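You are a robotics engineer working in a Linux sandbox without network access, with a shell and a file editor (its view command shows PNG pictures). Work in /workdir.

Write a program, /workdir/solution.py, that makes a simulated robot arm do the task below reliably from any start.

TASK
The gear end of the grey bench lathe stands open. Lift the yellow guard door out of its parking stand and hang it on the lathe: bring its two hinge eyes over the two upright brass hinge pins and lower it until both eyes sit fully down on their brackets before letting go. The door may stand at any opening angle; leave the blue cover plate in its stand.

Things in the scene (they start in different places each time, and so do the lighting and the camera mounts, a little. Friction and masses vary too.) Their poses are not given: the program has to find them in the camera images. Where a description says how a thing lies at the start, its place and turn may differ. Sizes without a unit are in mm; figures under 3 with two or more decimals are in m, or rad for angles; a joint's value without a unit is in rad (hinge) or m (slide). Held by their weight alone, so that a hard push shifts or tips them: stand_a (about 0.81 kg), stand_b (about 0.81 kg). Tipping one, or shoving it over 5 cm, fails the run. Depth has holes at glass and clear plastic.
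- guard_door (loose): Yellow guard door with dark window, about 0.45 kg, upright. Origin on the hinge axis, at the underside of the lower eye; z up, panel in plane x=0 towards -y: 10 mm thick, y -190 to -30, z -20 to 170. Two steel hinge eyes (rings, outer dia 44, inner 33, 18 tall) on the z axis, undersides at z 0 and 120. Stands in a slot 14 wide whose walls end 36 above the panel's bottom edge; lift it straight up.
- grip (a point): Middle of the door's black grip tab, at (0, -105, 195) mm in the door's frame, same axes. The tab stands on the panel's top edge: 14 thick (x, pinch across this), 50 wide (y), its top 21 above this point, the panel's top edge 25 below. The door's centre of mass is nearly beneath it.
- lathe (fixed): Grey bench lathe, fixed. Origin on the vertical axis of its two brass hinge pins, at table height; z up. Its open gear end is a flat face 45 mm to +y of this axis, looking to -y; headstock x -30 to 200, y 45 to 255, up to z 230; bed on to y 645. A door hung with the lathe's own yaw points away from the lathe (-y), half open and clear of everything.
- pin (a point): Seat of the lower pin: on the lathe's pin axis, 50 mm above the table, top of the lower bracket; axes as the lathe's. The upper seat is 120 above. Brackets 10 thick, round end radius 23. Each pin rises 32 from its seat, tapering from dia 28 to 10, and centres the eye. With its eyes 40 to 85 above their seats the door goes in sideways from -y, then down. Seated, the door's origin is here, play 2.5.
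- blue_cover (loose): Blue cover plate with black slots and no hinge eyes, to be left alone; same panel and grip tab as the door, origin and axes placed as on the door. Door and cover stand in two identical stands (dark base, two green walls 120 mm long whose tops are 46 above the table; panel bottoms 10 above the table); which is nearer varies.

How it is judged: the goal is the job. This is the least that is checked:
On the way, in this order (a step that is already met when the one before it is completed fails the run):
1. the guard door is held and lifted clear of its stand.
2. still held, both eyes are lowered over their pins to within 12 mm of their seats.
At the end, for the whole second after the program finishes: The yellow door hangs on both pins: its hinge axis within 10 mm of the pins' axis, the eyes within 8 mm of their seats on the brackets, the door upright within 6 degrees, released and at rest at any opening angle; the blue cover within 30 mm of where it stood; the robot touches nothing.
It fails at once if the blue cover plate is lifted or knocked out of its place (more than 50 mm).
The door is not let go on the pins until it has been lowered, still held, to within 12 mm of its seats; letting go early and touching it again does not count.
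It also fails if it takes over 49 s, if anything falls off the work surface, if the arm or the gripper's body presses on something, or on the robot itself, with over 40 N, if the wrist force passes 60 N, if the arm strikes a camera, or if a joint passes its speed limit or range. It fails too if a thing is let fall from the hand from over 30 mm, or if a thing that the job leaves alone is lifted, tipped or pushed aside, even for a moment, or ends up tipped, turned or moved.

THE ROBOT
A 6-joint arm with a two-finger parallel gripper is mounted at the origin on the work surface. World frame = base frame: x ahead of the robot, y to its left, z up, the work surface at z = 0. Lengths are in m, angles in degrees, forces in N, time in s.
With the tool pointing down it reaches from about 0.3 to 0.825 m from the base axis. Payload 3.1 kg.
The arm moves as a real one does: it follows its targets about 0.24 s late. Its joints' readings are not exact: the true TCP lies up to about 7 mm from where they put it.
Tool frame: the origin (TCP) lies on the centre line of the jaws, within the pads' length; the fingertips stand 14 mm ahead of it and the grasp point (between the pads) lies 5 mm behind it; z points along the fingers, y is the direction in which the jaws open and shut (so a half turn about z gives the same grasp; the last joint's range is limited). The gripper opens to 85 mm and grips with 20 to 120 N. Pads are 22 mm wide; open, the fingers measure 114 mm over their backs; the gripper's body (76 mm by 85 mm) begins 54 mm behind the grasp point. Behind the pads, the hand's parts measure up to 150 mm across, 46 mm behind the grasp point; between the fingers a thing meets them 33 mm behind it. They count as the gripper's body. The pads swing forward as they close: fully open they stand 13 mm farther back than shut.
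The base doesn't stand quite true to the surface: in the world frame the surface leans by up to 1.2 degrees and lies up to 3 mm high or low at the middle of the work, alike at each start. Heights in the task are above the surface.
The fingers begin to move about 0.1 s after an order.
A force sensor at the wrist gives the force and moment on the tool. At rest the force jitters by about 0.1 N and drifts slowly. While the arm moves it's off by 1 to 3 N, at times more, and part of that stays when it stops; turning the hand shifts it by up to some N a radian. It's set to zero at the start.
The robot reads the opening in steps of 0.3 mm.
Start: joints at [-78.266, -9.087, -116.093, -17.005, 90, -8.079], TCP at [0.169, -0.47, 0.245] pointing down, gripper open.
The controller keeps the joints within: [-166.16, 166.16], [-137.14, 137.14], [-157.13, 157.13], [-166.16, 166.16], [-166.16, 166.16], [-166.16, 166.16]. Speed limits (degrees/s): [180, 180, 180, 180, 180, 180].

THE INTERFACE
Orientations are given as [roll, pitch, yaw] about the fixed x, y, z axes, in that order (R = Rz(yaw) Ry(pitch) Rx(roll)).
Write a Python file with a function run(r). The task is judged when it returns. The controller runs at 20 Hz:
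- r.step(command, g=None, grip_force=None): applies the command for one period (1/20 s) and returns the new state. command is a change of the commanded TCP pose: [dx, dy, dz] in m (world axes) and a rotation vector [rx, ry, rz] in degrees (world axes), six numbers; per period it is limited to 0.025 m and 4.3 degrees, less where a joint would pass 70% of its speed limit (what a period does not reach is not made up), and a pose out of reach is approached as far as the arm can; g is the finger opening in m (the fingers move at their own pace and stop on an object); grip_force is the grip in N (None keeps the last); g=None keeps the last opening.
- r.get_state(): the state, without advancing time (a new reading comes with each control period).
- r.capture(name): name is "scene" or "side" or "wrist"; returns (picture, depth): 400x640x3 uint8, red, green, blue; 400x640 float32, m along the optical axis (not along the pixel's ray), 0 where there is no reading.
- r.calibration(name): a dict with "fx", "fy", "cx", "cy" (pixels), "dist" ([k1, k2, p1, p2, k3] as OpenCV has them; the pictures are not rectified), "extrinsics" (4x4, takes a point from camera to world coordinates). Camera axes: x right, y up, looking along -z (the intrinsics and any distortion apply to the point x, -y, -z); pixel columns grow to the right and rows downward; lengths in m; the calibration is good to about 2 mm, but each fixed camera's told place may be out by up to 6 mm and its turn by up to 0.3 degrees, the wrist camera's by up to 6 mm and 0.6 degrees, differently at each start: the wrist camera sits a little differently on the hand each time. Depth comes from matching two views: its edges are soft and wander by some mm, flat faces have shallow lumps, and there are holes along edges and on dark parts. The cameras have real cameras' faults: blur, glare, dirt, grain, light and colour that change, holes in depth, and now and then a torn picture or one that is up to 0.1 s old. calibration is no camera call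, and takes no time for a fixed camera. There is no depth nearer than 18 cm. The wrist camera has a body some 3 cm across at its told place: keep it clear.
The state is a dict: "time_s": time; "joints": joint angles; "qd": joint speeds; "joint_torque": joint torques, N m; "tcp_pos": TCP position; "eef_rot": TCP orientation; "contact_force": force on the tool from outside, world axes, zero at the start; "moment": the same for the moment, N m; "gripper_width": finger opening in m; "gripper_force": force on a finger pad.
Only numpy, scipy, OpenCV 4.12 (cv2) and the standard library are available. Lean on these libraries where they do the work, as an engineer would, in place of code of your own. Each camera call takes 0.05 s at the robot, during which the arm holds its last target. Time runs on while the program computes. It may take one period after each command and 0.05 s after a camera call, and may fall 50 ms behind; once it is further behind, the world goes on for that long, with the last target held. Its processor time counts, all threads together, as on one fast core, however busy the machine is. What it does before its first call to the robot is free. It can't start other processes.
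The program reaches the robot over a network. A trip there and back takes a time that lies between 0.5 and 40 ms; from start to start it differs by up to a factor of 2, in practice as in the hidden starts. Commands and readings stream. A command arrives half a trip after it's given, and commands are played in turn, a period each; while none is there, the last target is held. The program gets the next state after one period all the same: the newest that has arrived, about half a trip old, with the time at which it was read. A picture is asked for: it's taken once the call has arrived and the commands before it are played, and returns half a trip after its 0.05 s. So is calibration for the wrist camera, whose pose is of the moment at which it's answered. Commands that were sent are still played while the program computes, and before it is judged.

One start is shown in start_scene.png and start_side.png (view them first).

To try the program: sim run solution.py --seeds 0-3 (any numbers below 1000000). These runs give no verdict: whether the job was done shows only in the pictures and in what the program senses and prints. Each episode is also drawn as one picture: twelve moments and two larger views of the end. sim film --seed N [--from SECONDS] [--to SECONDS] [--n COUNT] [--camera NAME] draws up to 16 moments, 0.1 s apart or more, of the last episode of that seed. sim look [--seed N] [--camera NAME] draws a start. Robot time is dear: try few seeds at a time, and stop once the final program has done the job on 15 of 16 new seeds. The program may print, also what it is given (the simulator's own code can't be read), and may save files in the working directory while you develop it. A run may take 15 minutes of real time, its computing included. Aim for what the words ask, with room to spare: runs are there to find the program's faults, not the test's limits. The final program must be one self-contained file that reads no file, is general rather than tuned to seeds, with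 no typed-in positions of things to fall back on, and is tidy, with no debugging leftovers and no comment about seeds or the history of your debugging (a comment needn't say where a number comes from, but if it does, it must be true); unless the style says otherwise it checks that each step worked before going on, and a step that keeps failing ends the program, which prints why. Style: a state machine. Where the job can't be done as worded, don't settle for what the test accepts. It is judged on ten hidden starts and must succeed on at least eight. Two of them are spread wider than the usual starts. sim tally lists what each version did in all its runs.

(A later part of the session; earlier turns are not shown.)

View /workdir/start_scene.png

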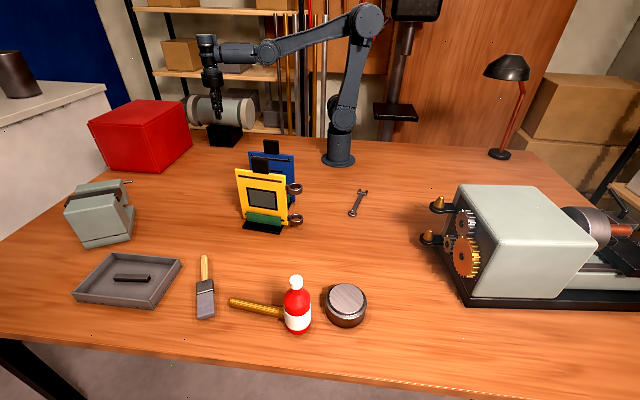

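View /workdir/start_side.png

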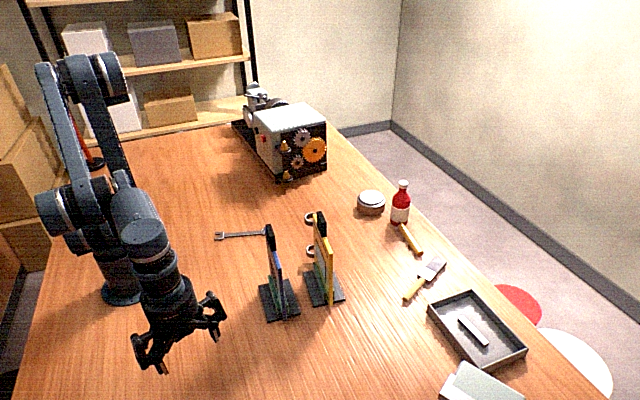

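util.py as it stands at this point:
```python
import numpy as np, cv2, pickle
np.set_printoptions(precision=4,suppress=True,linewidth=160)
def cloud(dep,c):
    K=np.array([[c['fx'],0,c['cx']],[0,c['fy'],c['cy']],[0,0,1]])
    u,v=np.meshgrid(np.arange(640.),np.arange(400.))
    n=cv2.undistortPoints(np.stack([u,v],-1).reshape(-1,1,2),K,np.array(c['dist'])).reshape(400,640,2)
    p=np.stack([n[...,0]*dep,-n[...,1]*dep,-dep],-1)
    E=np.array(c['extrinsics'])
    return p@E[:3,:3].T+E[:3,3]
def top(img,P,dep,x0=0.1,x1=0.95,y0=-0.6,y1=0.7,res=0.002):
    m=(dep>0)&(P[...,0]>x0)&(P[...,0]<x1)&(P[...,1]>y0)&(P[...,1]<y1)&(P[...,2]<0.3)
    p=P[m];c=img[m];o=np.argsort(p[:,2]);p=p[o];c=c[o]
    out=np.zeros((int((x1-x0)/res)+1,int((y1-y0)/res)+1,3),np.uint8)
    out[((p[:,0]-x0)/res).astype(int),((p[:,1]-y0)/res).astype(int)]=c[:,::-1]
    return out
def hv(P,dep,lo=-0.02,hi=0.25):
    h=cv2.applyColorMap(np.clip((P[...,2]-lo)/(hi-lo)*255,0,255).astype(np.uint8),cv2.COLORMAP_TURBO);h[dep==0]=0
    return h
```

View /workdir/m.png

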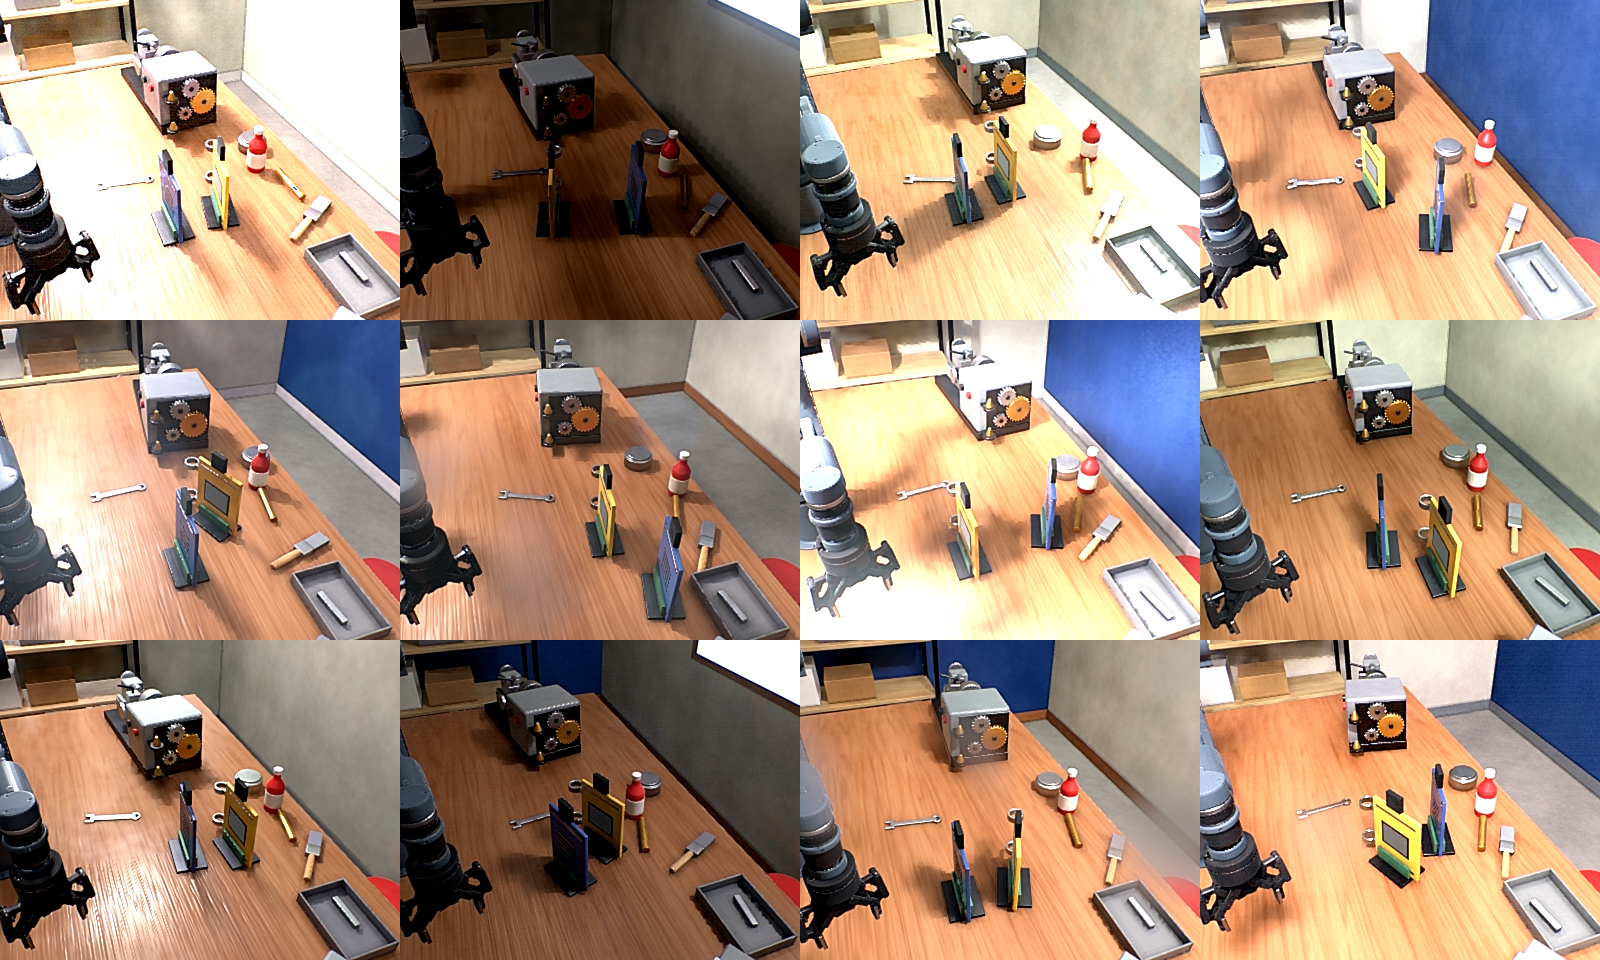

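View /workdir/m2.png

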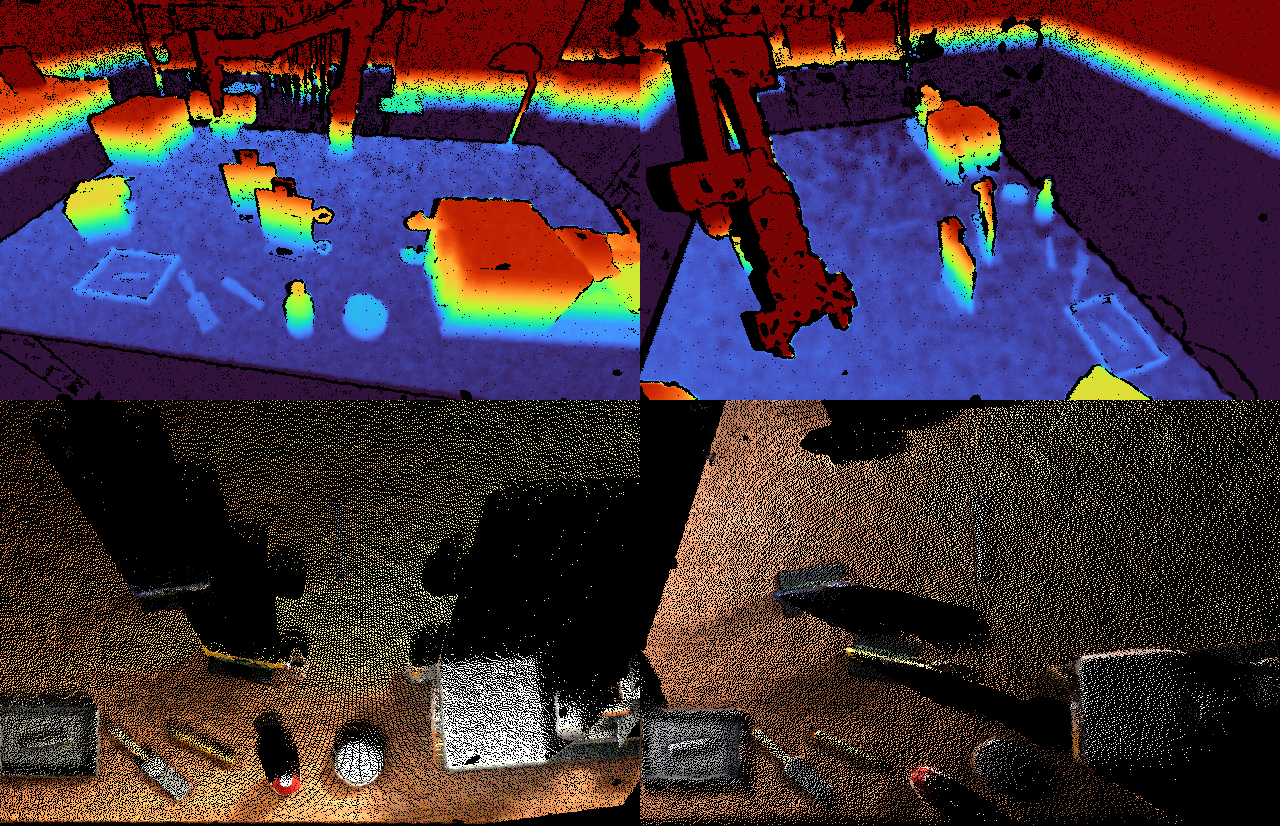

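```bash
cd /workdir; cat > base.py <<'E'
import numpy as np
import cv2
from scipy.spatial.transform import Rotation as Rot
from scipy.optimize import least_squares
from scipy import ndimage

DT = 0.05

def rz(a):
    c, s = np.cos(a), np.sin(a)
    return np.array([[c, -s, 0], [s, c, 0], [0, 0, 1.0]])

def pose(R, p):
    T = np.eye(4); T[:3, :3] = R; T[:3, 3] = p
    return T

def apply(T, p):
    return np.asarray(p) @ T[:3, :3].T + T[:3, 3]

def shift(x=0, y=0, z=0):
    return pose(np.eye(3), (x, y, z))

inv = np.linalg.inv

class View:
    def __init__(s, img, depth, cal):
        s.img, s.depth = img, depth
        s.K = np.array([[cal['fx'], 0, cal['cx']], [0, cal['fy'], cal['cy']], [0, 0, 1.0]])
        s.dist = np.array(cal['dist'], float)
        s.T = np.array(cal['extrinsics'], float) @ np.diag([1.0, -1, -1, 1])
    def cloud(s, step=1):
        v, u = np.nonzero(s.depth[::step, ::step] > 0)
        v, u = v * step, u * step
        n = cv2.undistortPoints(np.stack([u, v], 1).astype(np.float32)[:, None], s.K, s.dist)[:, 0]
        z = s.depth[v, u]
        return apply(s.T, np.column_stack([n * z[:, None], z])), s.img[v, u].astype(np.float32)
    def project(s, p):
        q = apply(inv(s.T), p)
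        return q[..., :2] / q[..., 2:] * [s.K[0, 0], s.K[1, 1]] + s.K[:2, 2]

def fit_table(P):
    P = P[(np.abs(P[:, 2]) < 0.03) & (np.hypot(P[:, 0], P[:, 1]) < 0.9)][::5]
    A = np.column_stack([P[:, :2], np.ones(len(P))])
    keep = np.ones(len(P), bool)
    for tol in (0.012, 0.006, 0.004, 0.004):
        c = np.linalg.lstsq(A[keep], P[keep, 2], rcond=None)[0]
        keep = np.abs(A @ c - P[:, 2]) < tol
    return c

def table_frame(c):
    n = np.array([-c[0], -c[1], 1.0]); n /= np.linalg.norm(n)
    return pose(Rot.from_rotvec(np.cross([0, 0, 1], n)).as_matrix(), (0, 0, c[2]))

def clusters(P, cell, min_points):
    ij = np.floor(P[:, :2] / cell).astype(int); ij -= ij.min(0)
    grid = np.zeros(ij.max(0) + 1, int)
    np.add.at(grid, tuple(ij.T), 1)
    lab, n = ndimage.label(grid >= 2, np.ones((3, 3)))
    l = lab[tuple(ij.T)]
    return [np.nonzero(l == k)[0] for k in np.nonzero(np.bincount(l) >= min_points)[0] if k]

def find_lathe(P):
    top = P[np.abs(P[:, 2] - 0.230) < 0.008]
    best = None
    for idx in clusters(top, 0.012, 300):
        xy = top[idx, :2]
        cell = 0.004
        o = xy.min(0) - 0.05
        ij = ((xy - o) / cell).astype(int)
        g = np.zeros(ij.max(0) + 14, np.uint8); g[tuple(ij.T)] = 1
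        g = cv2.morphologyEx(g, cv2.MORPH_CLOSE, np.ones((5, 5), np.uint8))
        g = cv2.morphologyEx(g, cv2.MORPH_OPEN, cv2.getStructuringElement(cv2.MORPH_ELLIPSE, (21, 21)))
        if g.sum() * cell ** 2 < 0.02: continue
        c, size, ang = cv2.minAreaRect(((np.argwhere(g) + .5) * cell + o).astype(np.float32))
        for k in range(4):
            a = np.radians(ang) + k * np.pi / 2
            T = pose(rz(a), (*c, 0)) @ shift(-0.085, -0.150)
            q = apply(inv(T), P[::2])
            near = np.hypot(q[:, 0], q[:, 1]) < 0.028
            n = (near & (q[:, 2] > 0.15) & (q[:, 2] < 0.21)).sum(), (near & (q[:, 2] > 0.03) & (q[:, 2] < 0.09)).sum()
            bed = ((np.abs(q[:, 0] - 0.085) < 0.1) & (q[:, 1] > 0.3) & (q[:, 1] < 0.6) & (q[:, 2] > 0.02)).sum()
            score = (n[0] + 1) * (n[1] + 1) * (bed + 1)
            if best is None or score > best[0]: best = score, T, size, n, bed
    return best

def find_door(P, C, lathe):
    q = apply(inv(lathe), P)
    on_lathe = (q[:, 0] > -0.08) & (q[:, 0] < 0.26) & (q[:, 1] > -0.05) & (q[:, 1] < 0.7)
    rad = np.hypot(P[:, 0], P[:, 1])
    m = (P[:, 2] > 0.06) & (P[:, 2] < 0.24) & ~on_lathe & (rad > 0.2) & (rad < 0.9)
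    P, C = P[m], C[m]
    r, g, b = C.T
    yellow = (g - b > 0.3 * r) & (g > 0.55 * r) & (g < 1.15 * r) & (r > 25)
    Y = P[yellow & (P[:, 2] < 0.205)]
    best = None
    for idx in clusters(Y, 0.015, 40):
        xy = Y[idx, :2]
        vx, vy, x0, y0 = cv2.fitLine(xy.astype(np.float32), cv2.DIST_HUBER, 0.004, 0.001, 0.001).ravel()
        d = np.array([vx, vy], float)
        t = (xy - (x0, y0)) @ d
        lo, hi = np.percentile(t, (1, 99))
        mid = np.array([x0, y0]) + d * (lo + hi) / 2
        zs = np.ptp(Y[idx, 2])
        if not (0.09 < hi - lo < 0.22 and zs > 0.08): continue
        for sgn in (1, -1):
            T = pose(rz(np.arctan2(-sgn * d[0], sgn * d[1])), (*mid, 0.030)) @ shift(0, 0.110)
            q = apply(inv(T), P)
            eye = ((np.hypot(q[:, 0], q[:, 1]) < 0.026) & (q[:, 1] > -0.012) & (np.abs(q[:, 2] - 0.13) < 0.02)).sum()
            score = (len(idx), eye)
            print('cand', T[:2, 3], score, hi - lo)
            if best is None or score > best[0]: best = score, T
    return best

def yaw_of(T): return np.degrees(np.arctan2(T[1,0],T[0,0]))

HAND = pose(np.array([[0, 1, 0], [1, 0, 0], [0, 0, -1.0]]), (0, -0.105, 0.195))

class Arm:
    def __init__(s, r):
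        s.r = r
        s.state = r.get_state()
        s.cmd = s.pose()
    def pose(s):
        return pose(Rot.from_euler('xyz', s.state['eef_rot'], degrees=True).as_matrix(), s.state['tcp_pos'])
    def step(s, T=None, **k):
        T = s.cmd if T is None else T
        rv = Rot.from_matrix(T[:3, :3] @ s.cmd[:3, :3].T).as_rotvec(degrees=True)
        s.state = s.r.step(np.r_[T[:3, 3] - s.cmd[:3, 3], rv], **k)
        s.cmd = T.copy()
    def wait(s, t, **k):
        for _ in range(round(t / DT)): s.step(**k)
    def move(s, T, v=0.3, w=55):
        A = s.cmd.copy()
        rv = Rot.from_matrix(T[:3, :3] @ A[:3, :3].T).as_rotvec()
        d = T[:3, 3] - A[:3, 3]
        n = int(np.ceil(max(np.linalg.norm(d) / v * 1.5, np.degrees(np.linalg.norm(rv)) / w * 1.5, 0.4) / DT))
        for i in range(1, n + 1):
            u = i / n; u = u * u * (3 - 2 * u)
            s.step(pose(Rot.from_rotvec(rv * u).as_matrix() @ A[:3, :3], A[:3, 3] + d * u))
E
cat > probe.py <<'E'
import pickle,os
def run(r):
    np.set_printoptions(precision=4,suppress=True,linewidth=150)
    arm=Arm(r); d={}
    def snap(key,n='wrist'):
        im=r.capture(n); c=r.calibration(n); d[key]=(im,c,r.get_state()); return View(*im,c)
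    Ps=[];Cs=[];tb=[]
    for n in ('scene','side'):
        P,C=snap(n,n).cloud(); c=fit_table(P); tb.append(c); print(n,c)
        P=apply(inv(table_frame(c)),P); m=(P[:,2]>0.015)&(P[:,2]<0.3)&(np.hypot(P[:,0],P[:,1])<1.3)
        Ps.append(P[m]);Cs.append(C[m])
    P=np.vstack(Ps);C=np.vstack(Cs)
    L=find_lathe(P);print(L[0],L[2:],L[1][:3,3],yaw_of(L[1]));L=L[1]
    D=find_door(P,C,L)[1];print(D[:3,3],yaw_of(D))
    TF=table_frame(tb[0]);L=TF@L;D=TF@D;d['L']=L;d['D']=D
    def go(T,key):
        arm.move(T);arm.wait(0.6);snap(key)
        print(key,arm.state['time_s'],arm.state['joints'],arm.pose()[:3,3]-T[:3,3],np.degrees(Rot.from_matrix(arm.pose()[:3,:3]@T[:3,:3].T).as_rotvec()),arm.state['contact_force'])
    arm.move(shift(0,0,0.1)@arm.cmd)
    go(D@shift(0,0,0.1)@HAND,'d0')
    go(D@shift(0.1,0.03,0.12)@HAND,'d1')
    go(D@shift(-0.1,0.03,0.12)@HAND,'d2')
    go(L@shift(0,-0.06,0.112)@HAND,'l0')
    go(L@shift(0,0,0.112)@HAND,'l1')
    go(L@shift(-0.08,0,0.112)@HAND,'l2')
    snap('scene2','scene')
    k=len([f for f in os.listdir('.') if f.startswith('d1_')])
    pickle.dump(d,open('d1_%d.pkl'%k,'wb'))
E
cat base.py probe.py > p.py
python3 -c "
from base import *
import pickle,time
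d=pickle.load(open('d0_0.pkl','rb'));Ps=[];Cs=[];t=time.time()
for n in ('scene','side'):
    P,C=View(*d[n][0],d[n][1]).cloud(); c=fit_table(P);print(c)
    P=apply(inv(table_frame(c)),P); m=(P[:,2]>0.015)&(P[:,2]<0.3)&(np.hypot(P[:,0],P[:,1])<1.3)
    Ps.append(P[m]);Cs.append(C[m])
P=np.vstack(Ps);C=np.vstack(Cs)
L=find_lathe(P);print(L);print(find_door(P,C,L[1]),time.time()-t)
"
```

```text
[-0.01477905 -0.00800606  0.00756626]
[-0.01524738 -0.00791431  0.00429618]
(np.int64(101063565), array([[ 1.00000000e+00,  2.44929360e-16,  0.00000000e+00,
         6.35086217e-01],
       [-2.44929360e-16,  1.00000000e+00,  0.00000000e+00,
         2.68051660e-01],
       [ 0.00000000e+00,  0.00000000e+00,  1.00000000e+00,
         0.00000000e+00],
       [ 0.00000000e+00,  0.00000000e+00,  0.00000000e+00,
         1.00000000e+00]]), (0.2760000228881836, 0.23199999332427979), (np.int64(204), np.int64(170)), np.int64(2882))
cand [-0.73277806  0.27465834] (90, np.int64(0)) 0.10963783925307935
cand [-0.81404427  0.47909856] (90, np.int64(0)) 0.10963783925307935
cand [ 0.49157001 -0.35776775] (71, np.int64(0)) 0.122933318187443
cand [ 0.46386923 -0.13951865] (71, np.int64(0)) 0.122933318187443
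cand [0.64067805 0.00814115] (1795, np.int64(72)) 0.185501702271829
cand [ 0.59850151 -0.20777814] (1795, np.int64(0)) 0.185501702271829
((1795, np.int64(72)), array([[ 0.98145132,  0.19171154,  0.        ,  0.64067805],
       [-0.19171154,  0.98145132,  0.        ,  0.00814115],
       [ 0.        ,  0.        ,  1.        ,  0.03      ],
       [ 0.        ,  0.        ,  0.        ,  1.        ]])) 0.42078542709350586
```

```bash
cd /workdir; python3 - <<'E'
s=open('base.py').read()
a=s.index('def find_lathe');b=s.index('def find_door')
s=s[:a]+'''def find_lathe(P):
    cell, half = 0.005, 1.1
    n = round(2 * half / cell)
    top = P[(np.abs(P[:, 2] - 0.230) < 0.009) & (np.abs(P[:, :2]).max(1) < half - cell)]
    grid = np.zeros((n, n), np.float32)
    i, j = ((top[:, :2] + half) / cell).astype(int).T
    grid[j, i] = 1
    grid = cv2.morphologyEx(grid, cv2.MORPH_CLOSE, np.ones((3, 3), np.uint8))
    fill = cv2.blur(grid, (41, 41))
    best = None
    for _ in range(3):
        _, share, _, at = cv2.minMaxLoc(fill)
        if share < 0.4: break
        cv2.circle(fill, at, 50, 0, -1)
        fits = []
        for deg in range(0, 180, 2):
            M = cv2.getRotationMatrix2D(at, deg, 1.0); M[:, 2] += 45 - np.array(at)
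            patch = cv2.warpAffine(grid, M, (91, 91))
            score = 2 * cv2.boxFilter(patch, -1, (45, 41), normalize=False) - cv2.boxFilter(patch, -1, (53, 49), normalize=False)
            _, s, _, c = cv2.minMaxLoc(score)
            fits.append((s, deg, (cv2.invertAffineTransform(M) @ (*c, 1) + 0.5) * cell - half))
        s, deg, c = max(fits, key=lambda f: f[0])
        for k in range(4):
            T = pose(rz(np.radians(deg + 90 * k)), (*c, 0)) @ shift(-0.085, -0.150)
            q = apply(inv(T), P[::2])
            near = np.hypot(q[:, 0], q[:, 1]) < 0.028
            n = (near & (q[:, 2] > 0.15) & (q[:, 2] < 0.21)).sum(), (near & (q[:, 2] > 0.03) & (q[:, 2] < 0.09)).sum()
            bed = ((np.abs(q[:, 0] - 0.085) < 0.1) & (q[:, 1] > 0.3) & (q[:, 1] < 0.6) & (q[:, 2] > 0.02)).sum()
            score = (n[0] + 1) * (n[1] + 1) * (bed + 1)
            if best is None or score > best[0]: best = score, T, s, n, bed
    return best

'''+s[b:]
open('base.py','w').write(s)
E
cat base.py probe.py > p.py
python3 -c "
from base import *
import pickle,time
d=pickle.load(open('d0_0.pkl','rb'));Ps=[];Cs=[];t=time.time()
for n in ('scene','side'):
    P,C=View(*d[n][0],d[n][1]).cloud(); c=fit_table(P);print(c)
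    P=apply(inv(table_frame(c)),P); m=(P[:,2]>0.015)&(P[:,2]<0.3)&(np.hypot(P[:,0],P[:,1])<1.3)
    Ps.append(P[m]);Cs.append(C[m])
P=np.vstack(Ps);C=np.vstack(Cs)
L=find_lathe(P);print(L,yaw_of(L[1]),time.time()-t)
" && sim run p.py --seeds 1-3
```

```text
[-0.01477905 -0.00800606  0.00756626]
[-0.01524738 -0.00791431  0.00429618]
(np.int64(77308290), array([[ 0.99756405, -0.06975647,  0.        ,  0.64354367],
       [ 0.06975647,  0.99756405,  0.        ,  0.22625071],
       [ 0.        ,  0.        ,  1.        ,  0.        ],
       [ 0.        ,  0.        ,  0.        ,  1.        ]]), 1630.6572265625, (np.int64(176), np.int64(137)), np.int64(3164)) 4.0 0.5499625205993652
seed 1: ran (15.04 s, 0.08 s of it while the program computed)
  peaks (forces smoothed over 0.04 s; joint_speed as a share of its limit): {'wrist_N': 2.47, 'joint_speed': 0.31}
  printed:
    scene [-0.0098 -0.0087 -0.0028]
    side [-0.0129 -0.0115 -0.0077]
    63125624 (1659.77734375, (np.int64(172), np.int64(135)), np.int64(2682)) [0.6521 0.2154 0.    ] -1.9999999999999918
    cand [ 0.5479 -0.2703] (1887, np.int64(58)) 0.1760855592894917
    cand [ 0.5247 -0.4891] (1887, np.int64(0)) 0.1760855592894917
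    [ 0.5479 -0.2703  0.03  ] -6.063996552791147
    d0 5.5583 [ -40.5112   15.8767  -76.9607   -2.4985   89.661  -124.6891] [ 0.0026 -0.001   0.0018] [ 0.4604 -0.0802  0.241 ] [-1.9215  4.6501  0.1528]
    d1 6.7917 [ -34.0262   30.4785  -53.876     6.0256   89.6431 -118.359 ] [ 0.0027 -0.0002  0.0017] [ 0.4164 -0.0426  0.3961] [-2.3553  4.7691 -0.5492]
    d2 8.475 [ -43.7352   -1.6478  -93.2298   -1.2239   89.652  -127.9042] [ 0.0031 -0.001   0.0017] [ 0.4941 -0.0589  0.2319] [-1.9157  4.63   -0.2182]
    l0 11.3583 [ -1.8141  15.5219 -80.9779  -6.1072  90.0778 -89.8508] [ 0.0032 -0.0032  0.0022] [ 0.5863 -0.1691  0.0344] [-1.9537  4.8447  0.0542]
    l1 12.4417 [  3.3116  17.1843 -78.9562  -5.625   90.1156 -84.6429] [ 0.0032 -0.0043  0.0018] [ 0.5809 -0.0381 -0.0488] [-2.0436  4.362   0.2275]
    l2 13.5833 [  4.437    4.0527 -94.2694  -7.7496  89.9613 -83.8422] [ 0.0033 -0.0009  0.0016] [0.4157 0.01   0.2773] [-2.3716  4.4861  0.0228]
seed 2: ran (14.1 s, 0.14 s of it while the program computed)
  peaks (forces smoothed over 0.04 s; joint_speed as a share of its limit): {'wrist_N': 2.42, 'joint_speed': 0.27}
  printed:
    scene [-0.0103 -0.0066 -0.0008]
    side [-0.0057 -0.0097 -0.0014]
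    12290384 (1669.708984375, (np.int64(141), np.int64(123)), np.int64(697)) [0.5869 0.3385 0.    ] -4.0000000000000195
    cand [ 0.4248 -0.257 ] (1163, np.int64(95)) 0.16013186254190653
    cand [ 0.2583 -0.4009] (1163, np.int64(0)) 0.16013186254190653
    [ 0.4248 -0.257   0.03  ] -49.176973463853656
    d0 4.4167 [ -51.0792  -15.4711 -108.1542   -2.6163   89.7723  -92.1404] [ 0.0026 -0.001   0.0019] [ 0.287  -0.3727  0.2381] [-0.6681  1.1427  0.2102]
    d1 5.6417 [-47.7429   2.2324 -89.328   -1.4871  89.7629 -88.8657] [ 0.0023 -0.0007  0.0014] [ 0.2733 -0.3668  0.2997] [-0.7753  1.5077 -0.042 ]
    d2 7.3167 [ -46.9568  -32.6229 -115.47      7.2197   89.763   -88.0513] [ 0.003  -0.0013  0.0021] [ 0.2653 -0.3728  0.2714] [-1.1527  1.1313 -0.0049]
    l0 10.45 [ 10.018    7.4477 -90.3399  -7.2493  90.1648 -76.2069] [ 0.0024 -0.0012  0.0017] [ 0.4473 -0.0335  0.2219] [-1.4577  0.9863 -0.087 ]
    l1 11.5333 [ 15.268   11.4689 -85.7575  -6.7621  90.3734 -70.9206] [ 0.0029 -0.0015  0.0019] [ 0.6162 -0.0463  0.1841] [-1.3493  0.9473 -0.0791]
    l2 12.6583 [ 18.13    -0.4404 -98.6365  -7.6674  90.182  -68.1606] [ 0.0032 -0.0009  0.0017] [ 0.3878 -0.0327  0.2879] [-1.2688  0.8287  0.1305]
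seed 3: ran (13.95 s, 0.16 s of it while the program computed)
  peaks (forces smoothed over 0.04 s; joint_speed as a share of its limit): {'wrist_N': 3.28, 'joint_speed': 0.39}
  printed:
    scene [-0.0095 -0.0134  0.0036]
    side [-0.0097 -0.0171 -0.0047]
    31095700 (1685.736328125, (np.int64(102), np.int64(99)), np.int64(3018)) [0.4519 0.2946 0.    ] -10.000000000000004
    cand [-0.7647  0.5313] (217, np.int64(0)) 0.12390137667567894
    cand [-0.7694  0.3113] (217, np.int64(1)) 0.12390137667567894
    cand [ 0.6428 -0.1905] (552, np.int64(110)) 0.16023034408810755
    cand [ 0.5218 -0.3743] (552, np.int64(0)) 0.16023034408810755
    [ 0.6428 -0.1905  0.03  ] -33.367994460958876
    d0 4.9417 [-30.9924  14.432  -77.9007  -2.3133  89.5306 -87.8608] [ 0.0026 -0.001   0.0018] [ 0.3762 -0.282   0.2366] [-1.5073 -0.4149 -0.2262]
    d1 6.175 [-28.995   34.5709 -46.72     8.7479  89.5234 -85.9561] [ 0.0023 -0.0009  0.0018] [ 0.3712 -0.2744  0.3294] [-1.4119 -0.6125 -0.0955]
    d2 7.8667 [-27.414   -1.4332 -92.2935  -0.7656  89.5242 -84.3046] [ 0.0031 -0.0013  0.0017] [ 0.39   -0.237   0.2587] [-1.3072 -0.8051 -0.0524]
    l0 10.3083 [   8.6025  -20.3852 -114.2218   -3.4755   89.8066  -71.6377] [ 0.0026 -0.001   0.0027] [ 0.5235 -0.2125  0.2398] [-1.3356 -1.0608 -0.1324]
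    l1 11.3917 [  15.5617  -14.6256 -110.3394   -5.1917   89.9192  -64.7613] [ 0.0022 -0.0005  0.0016] [ 0.5518 -0.0586  0.3212] [-1.3264 -0.9082 -0.311 ]
    l2 12.4833 [  20.3455  -26.5082 -118.0998   -1.1511   89.7383  -59.9213] [ 0.0038 -0.0012  0.0023] [ 0.3704 -0.2179  0.2675] [-1.1749 -0.9304 -0.212 ]
seed 1 drawn, picture: /workdir/pics/film_4_1.png
seed 2 drawn, picture: /workdir/pics/film_4_2.png
seed 3 drawn, picture: /workdir/pics/film_4_3.png
3 run
```

```bash
cd /workdir; python3 -c "
from util import *
for k in range(3):
    d=pickle.load(open('d1_%d.pkl'%k,'rb'))
    rows=[]
    for keys in (('d0','d1','d2'),('l0','l1','l2')):
        rows.append(np.hstack([d[x][0][0][...,::-1] for x in keys]))
        rows.append(np.hstack([hv(cloud(d[x][0][1],d[x][1]),d[x][0][1]) for x in keys]))
    cv2.imwrite('m%d.png'%k,np.vstack(rows))
from base import *
for k in range(3):
  d=pickle.load(open('d1_%d.pkl'%k,'rb'))
  for x in ('d0','d1','l2'):
    s=d[x][2];T=pose(Rot.from_euler('xyz',s['eef_rot'],degrees=True).as_matrix(),s['tcp_pos']);v=View(*d[x][0],d[x][1]);X=inv(T)@v.T
    print(k,x,X[:3,3],Rot.from_matrix(X[:3,:3]).as_euler('xyz',degrees=True),fit_table(v.cloud()[0]))
"
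```

View /workdir/m0.png

View /workdir/m2.png

```text
0 d0 [ 0.0757 -0.0133 -0.1286] [-17.369   -0.0678  90.0342] [-0.0148 -0.0105  0.0014]
0 d1 [ 0.0757 -0.0134 -0.1286] [-17.3686  -0.0675  90.0326] [-0.0148 -0.0109  0.0016]
0 l2 [ 0.0757 -0.0133 -0.1286] [-17.3688  -0.0692  90.0338] [-0.0126 -0.0161  0.0015]
1 d0 [ 0.0757 -0.0133 -0.1286] [-17.3691  -0.0689  90.0338] [-0.0245 -0.0097  0.0089]
1 d1 [ 0.0757 -0.0133 -0.1286] [-17.3688  -0.0685  90.0341] [-0.0244 -0.0101  0.0099]
1 l2 [ 0.0757 -0.0133 -0.1286] [-17.3719  -0.067   90.0333] [-0.0229 -0.0181  0.0067]
2 d0 [ 0.0757 -0.0133 -0.1286] [-17.369   -0.0685  90.0345] [-0.0213 -0.0119  0.007 ]
2 d1 [ 0.0757 -0.0133 -0.1286] [-17.369   -0.0692  90.0347] [-0.0214 -0.0124  0.0078]
2 l2 [ 0.0757 -0.0133 -0.1286] [-17.3691  -0.0686  90.0339] [-0.0207 -0.0173  0.0081]
```

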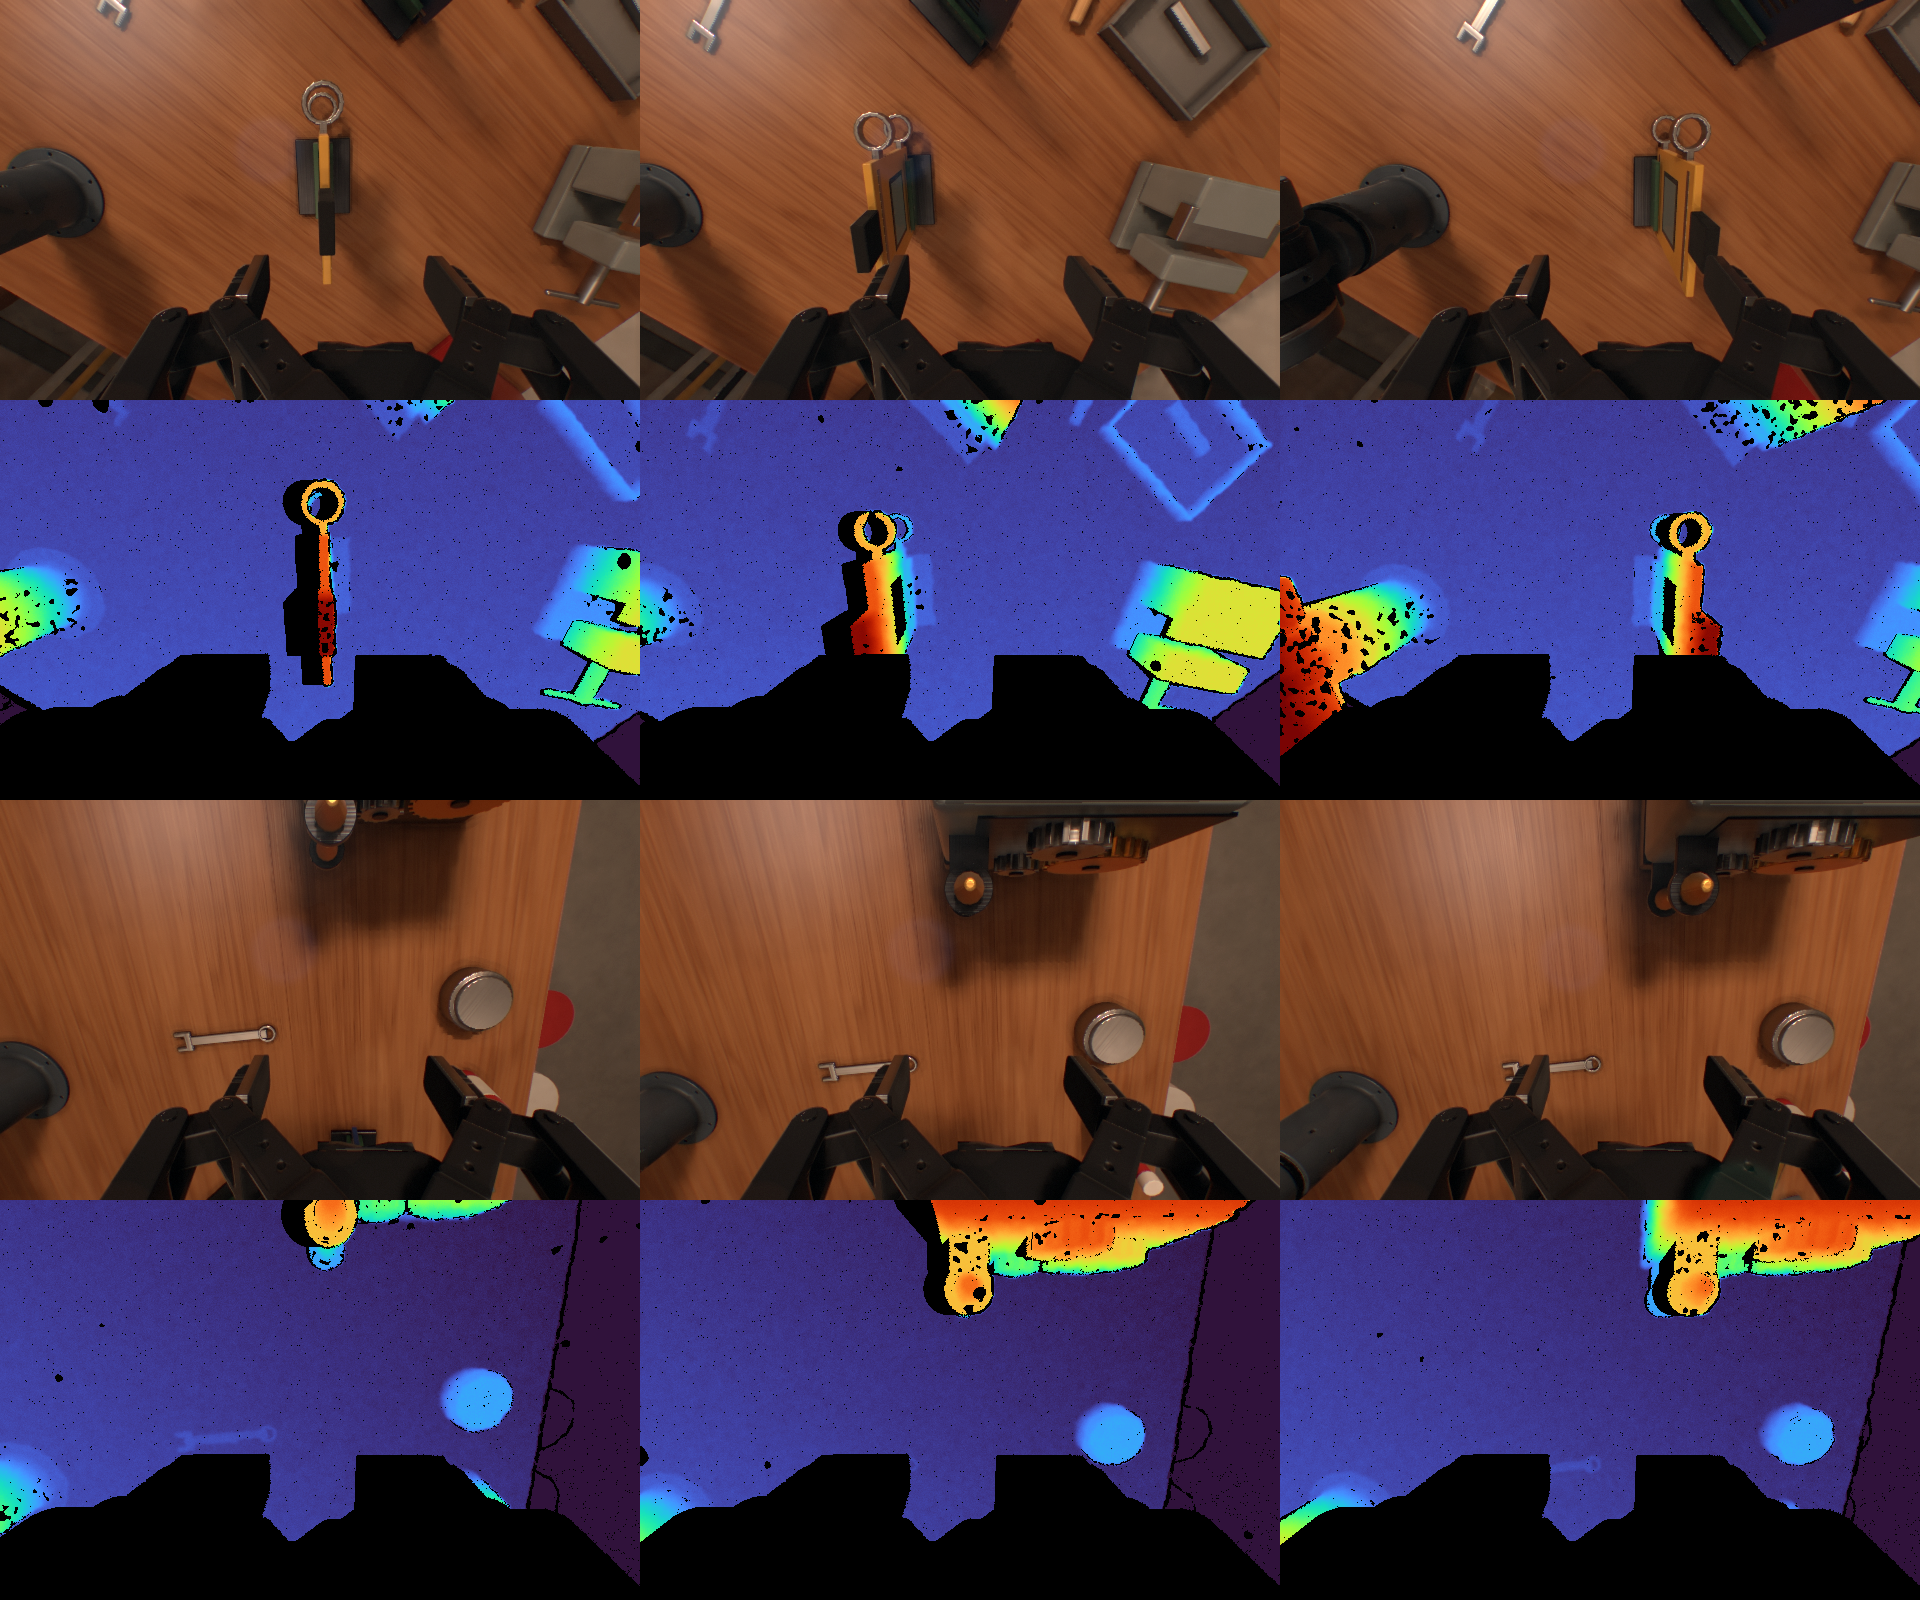

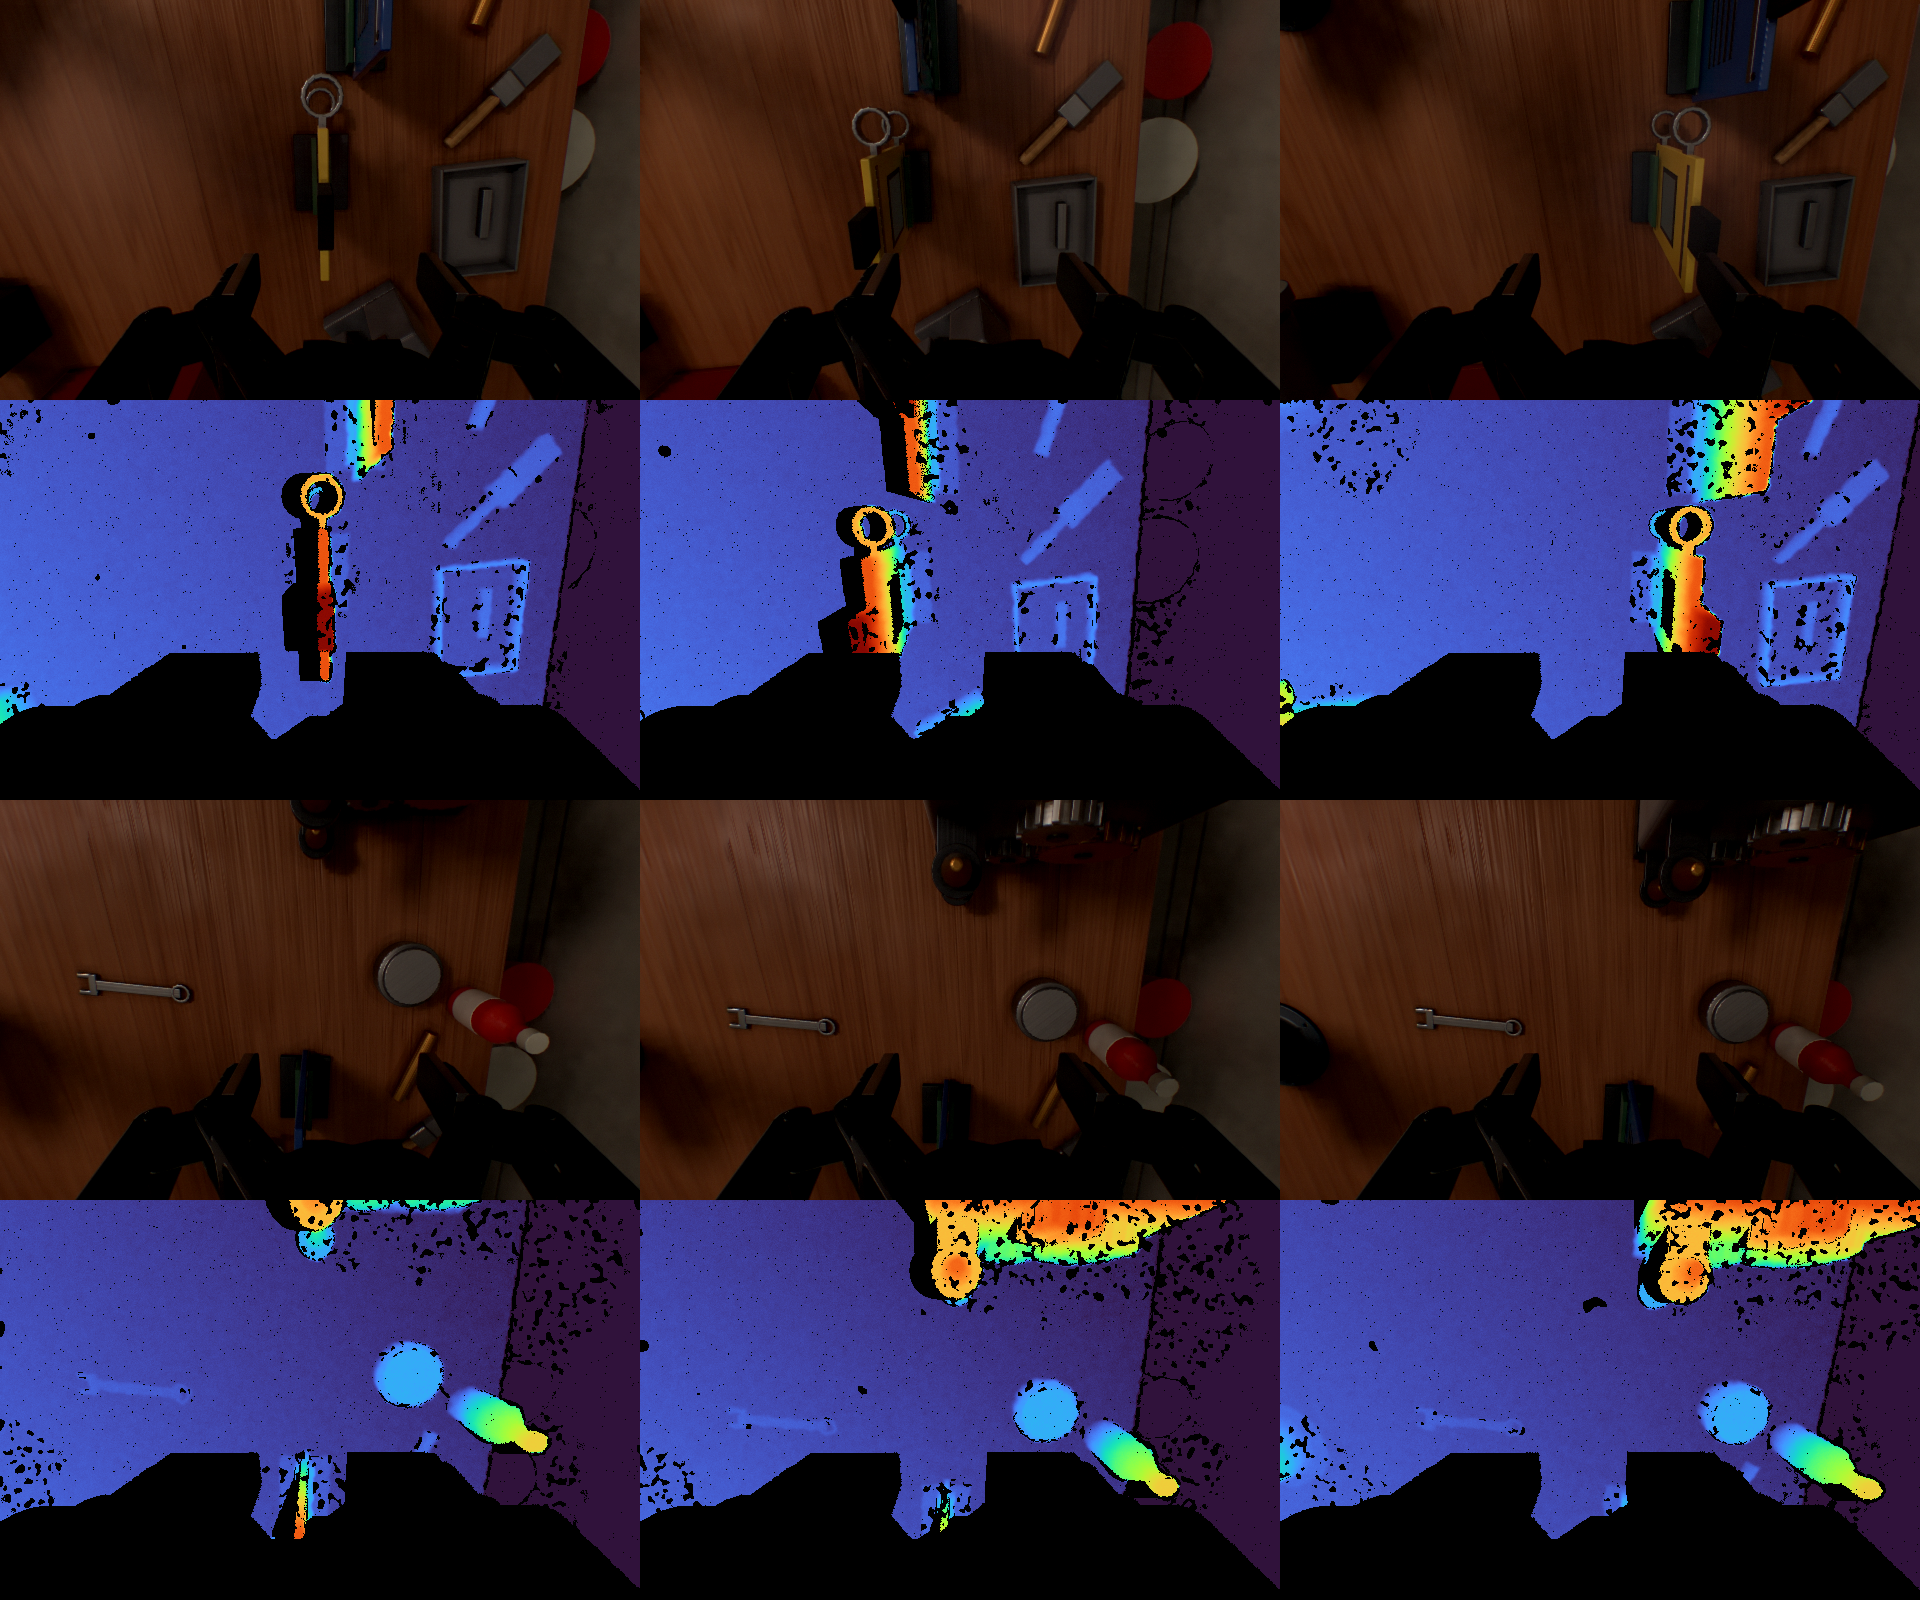

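```bash
cd /workdir; python3 -c "
from util import *
from base import *
rows=[];J=[];Pp=[]
for k in range(3):
    d=pickle.load(open('d1_%d.pkl'%k,'rb'))
    im=d['l1'][0][0][235:315,230:460,::-1].astype(float);im=np.clip(im*150/np.percentile(im,80),0,255).astype(np.uint8)
    dep=(d['l1'][0][1][235:315,230:460]>0).astype(np.uint8)*255
    rows.append(cv2.resize(np.hstack([im,np.dstack([dep]*3)]),None,fx=4,fy=4,interpolation=cv2.INTER_NEAREST))
    for x in ('d0','d1','d2','l0','l1','l2','scene'):
        J.append(d[x][2]['joints']);Pp.append((d[x][2]['tcp_pos'],Rot.from_euler('xyz',d[x][2]['eef_rot'],degrees=True).as_matrix()))
cv2.imwrite('m.png',np.vstack(rows))
J=np.radians(J)
A=[];b=[]
for j,(p,R) in zip(J,Pp):
    a2=j[1];a3=j[1]-j[2];a4=a3+j[3]
    q=rz(-j[0])@p;z=rz(-j[0])@R[:,2]
    print(np.degrees([a2,a3,a4]),q,z)
    A+= [[np.sin(a2),np.sin(a3),np.sin(a4),z[0],0,1,np.cos(a3)],[np.cos(a2),np.cos(a3),np.cos(a4),z[2],1,0,-np.sin(a3)]];b+=[q[0],q[2]]
x=np.linalg.lstsq(np.array(A),np.array(b),rcond=None);print(x[0],x[1])
"
```

View /workdir/m.png

```text
[-15.4682  92.6912  90.0694] [0.4732 0.0694 0.3245] [-0.0012 -0.004  -1.    ]
[ 2.2653 91.5342 90.0726] [0.577  0.0694 0.3437] [-0.0013 -0.0042 -1.    ]
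[-32.6596  82.8416  90.0746] [0.3785 0.0694 0.3445] [-0.0013 -0.0041 -1.    ]
[ 7.4611 97.7836 90.5277] [0.6026 0.0709 0.3007] [-0.0092  0.0029 -1.    ]
[11.4804 97.2259 90.4732] [0.6266 0.0716 0.3005] [-0.0083  0.0058 -0.9999]
[-0.4875 98.1981 90.5153] [0.5555 0.071  0.3011] [-0.009   0.0033 -1.    ]
[ -9.0846 107.0196  90.458 ] [0.4933 0.0701 0.2436] [-0.008  -0.0007 -1.    ]
[14.4382 92.3341 90.0208] [0.6479 0.0685 0.3285] [-0.0004 -0.0082 -1.    ]
[34.6168 81.2549 90.0361] [0.7518 0.0685 0.348 ] [-0.0006 -0.0083 -1.    ]
[-1.485  90.8642 90.0799] [0.5549 0.0685 0.348 ] [-0.0014 -0.0083 -1.    ]
[-20.3839  93.8398  90.361 ] [0.4441 0.0696 0.3074] [-0.0063 -0.0034 -1.    ]
[-14.6041  95.7117  90.5144] [0.475  0.07   0.3055] [-0.009  -0.0014 -1.    ]
[-26.5661  91.5845  90.467 ] [0.4109 0.0694 0.3065] [-0.0081 -0.0039 -1.    ]
[ -9.0841 107.0181  90.456 ] [0.4933 0.0701 0.2436] [-0.008  -0.0007 -1.    ]
[15.8813 92.839  90.341 ] [0.6548 0.069  0.322 ] [-0.006  -0.0059 -1.    ]
[30.5095 84.3283 90.3755] [0.7324 0.069  0.3408] [-0.0066 -0.006  -1.    ]
[-1.6893 91.5846 90.3461] [0.5526 0.069  0.3425] [-0.006  -0.0061 -1.    ]
[15.5316 96.4983 90.3921] [0.6507 0.0704 0.2997] [-0.0068  0.0007 -1.    ]
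[17.1915 96.1425 90.5198] [0.6599 0.0694 0.2987] [-0.0091 -0.0041 -1.    ]
[ 3.9911 98.3282 90.5551] [0.5816 0.0702 0.2993] [-0.0097 -0.0004 -1.    ]
[ -9.0845 107.0185  90.4557] [0.4933 0.0701 0.2436] [-0.008  -0.0007 -1.    ]
[ 0.338   0.3564  0.2076  0.2185  0.2342  0.     -0.    ] [0.]
```

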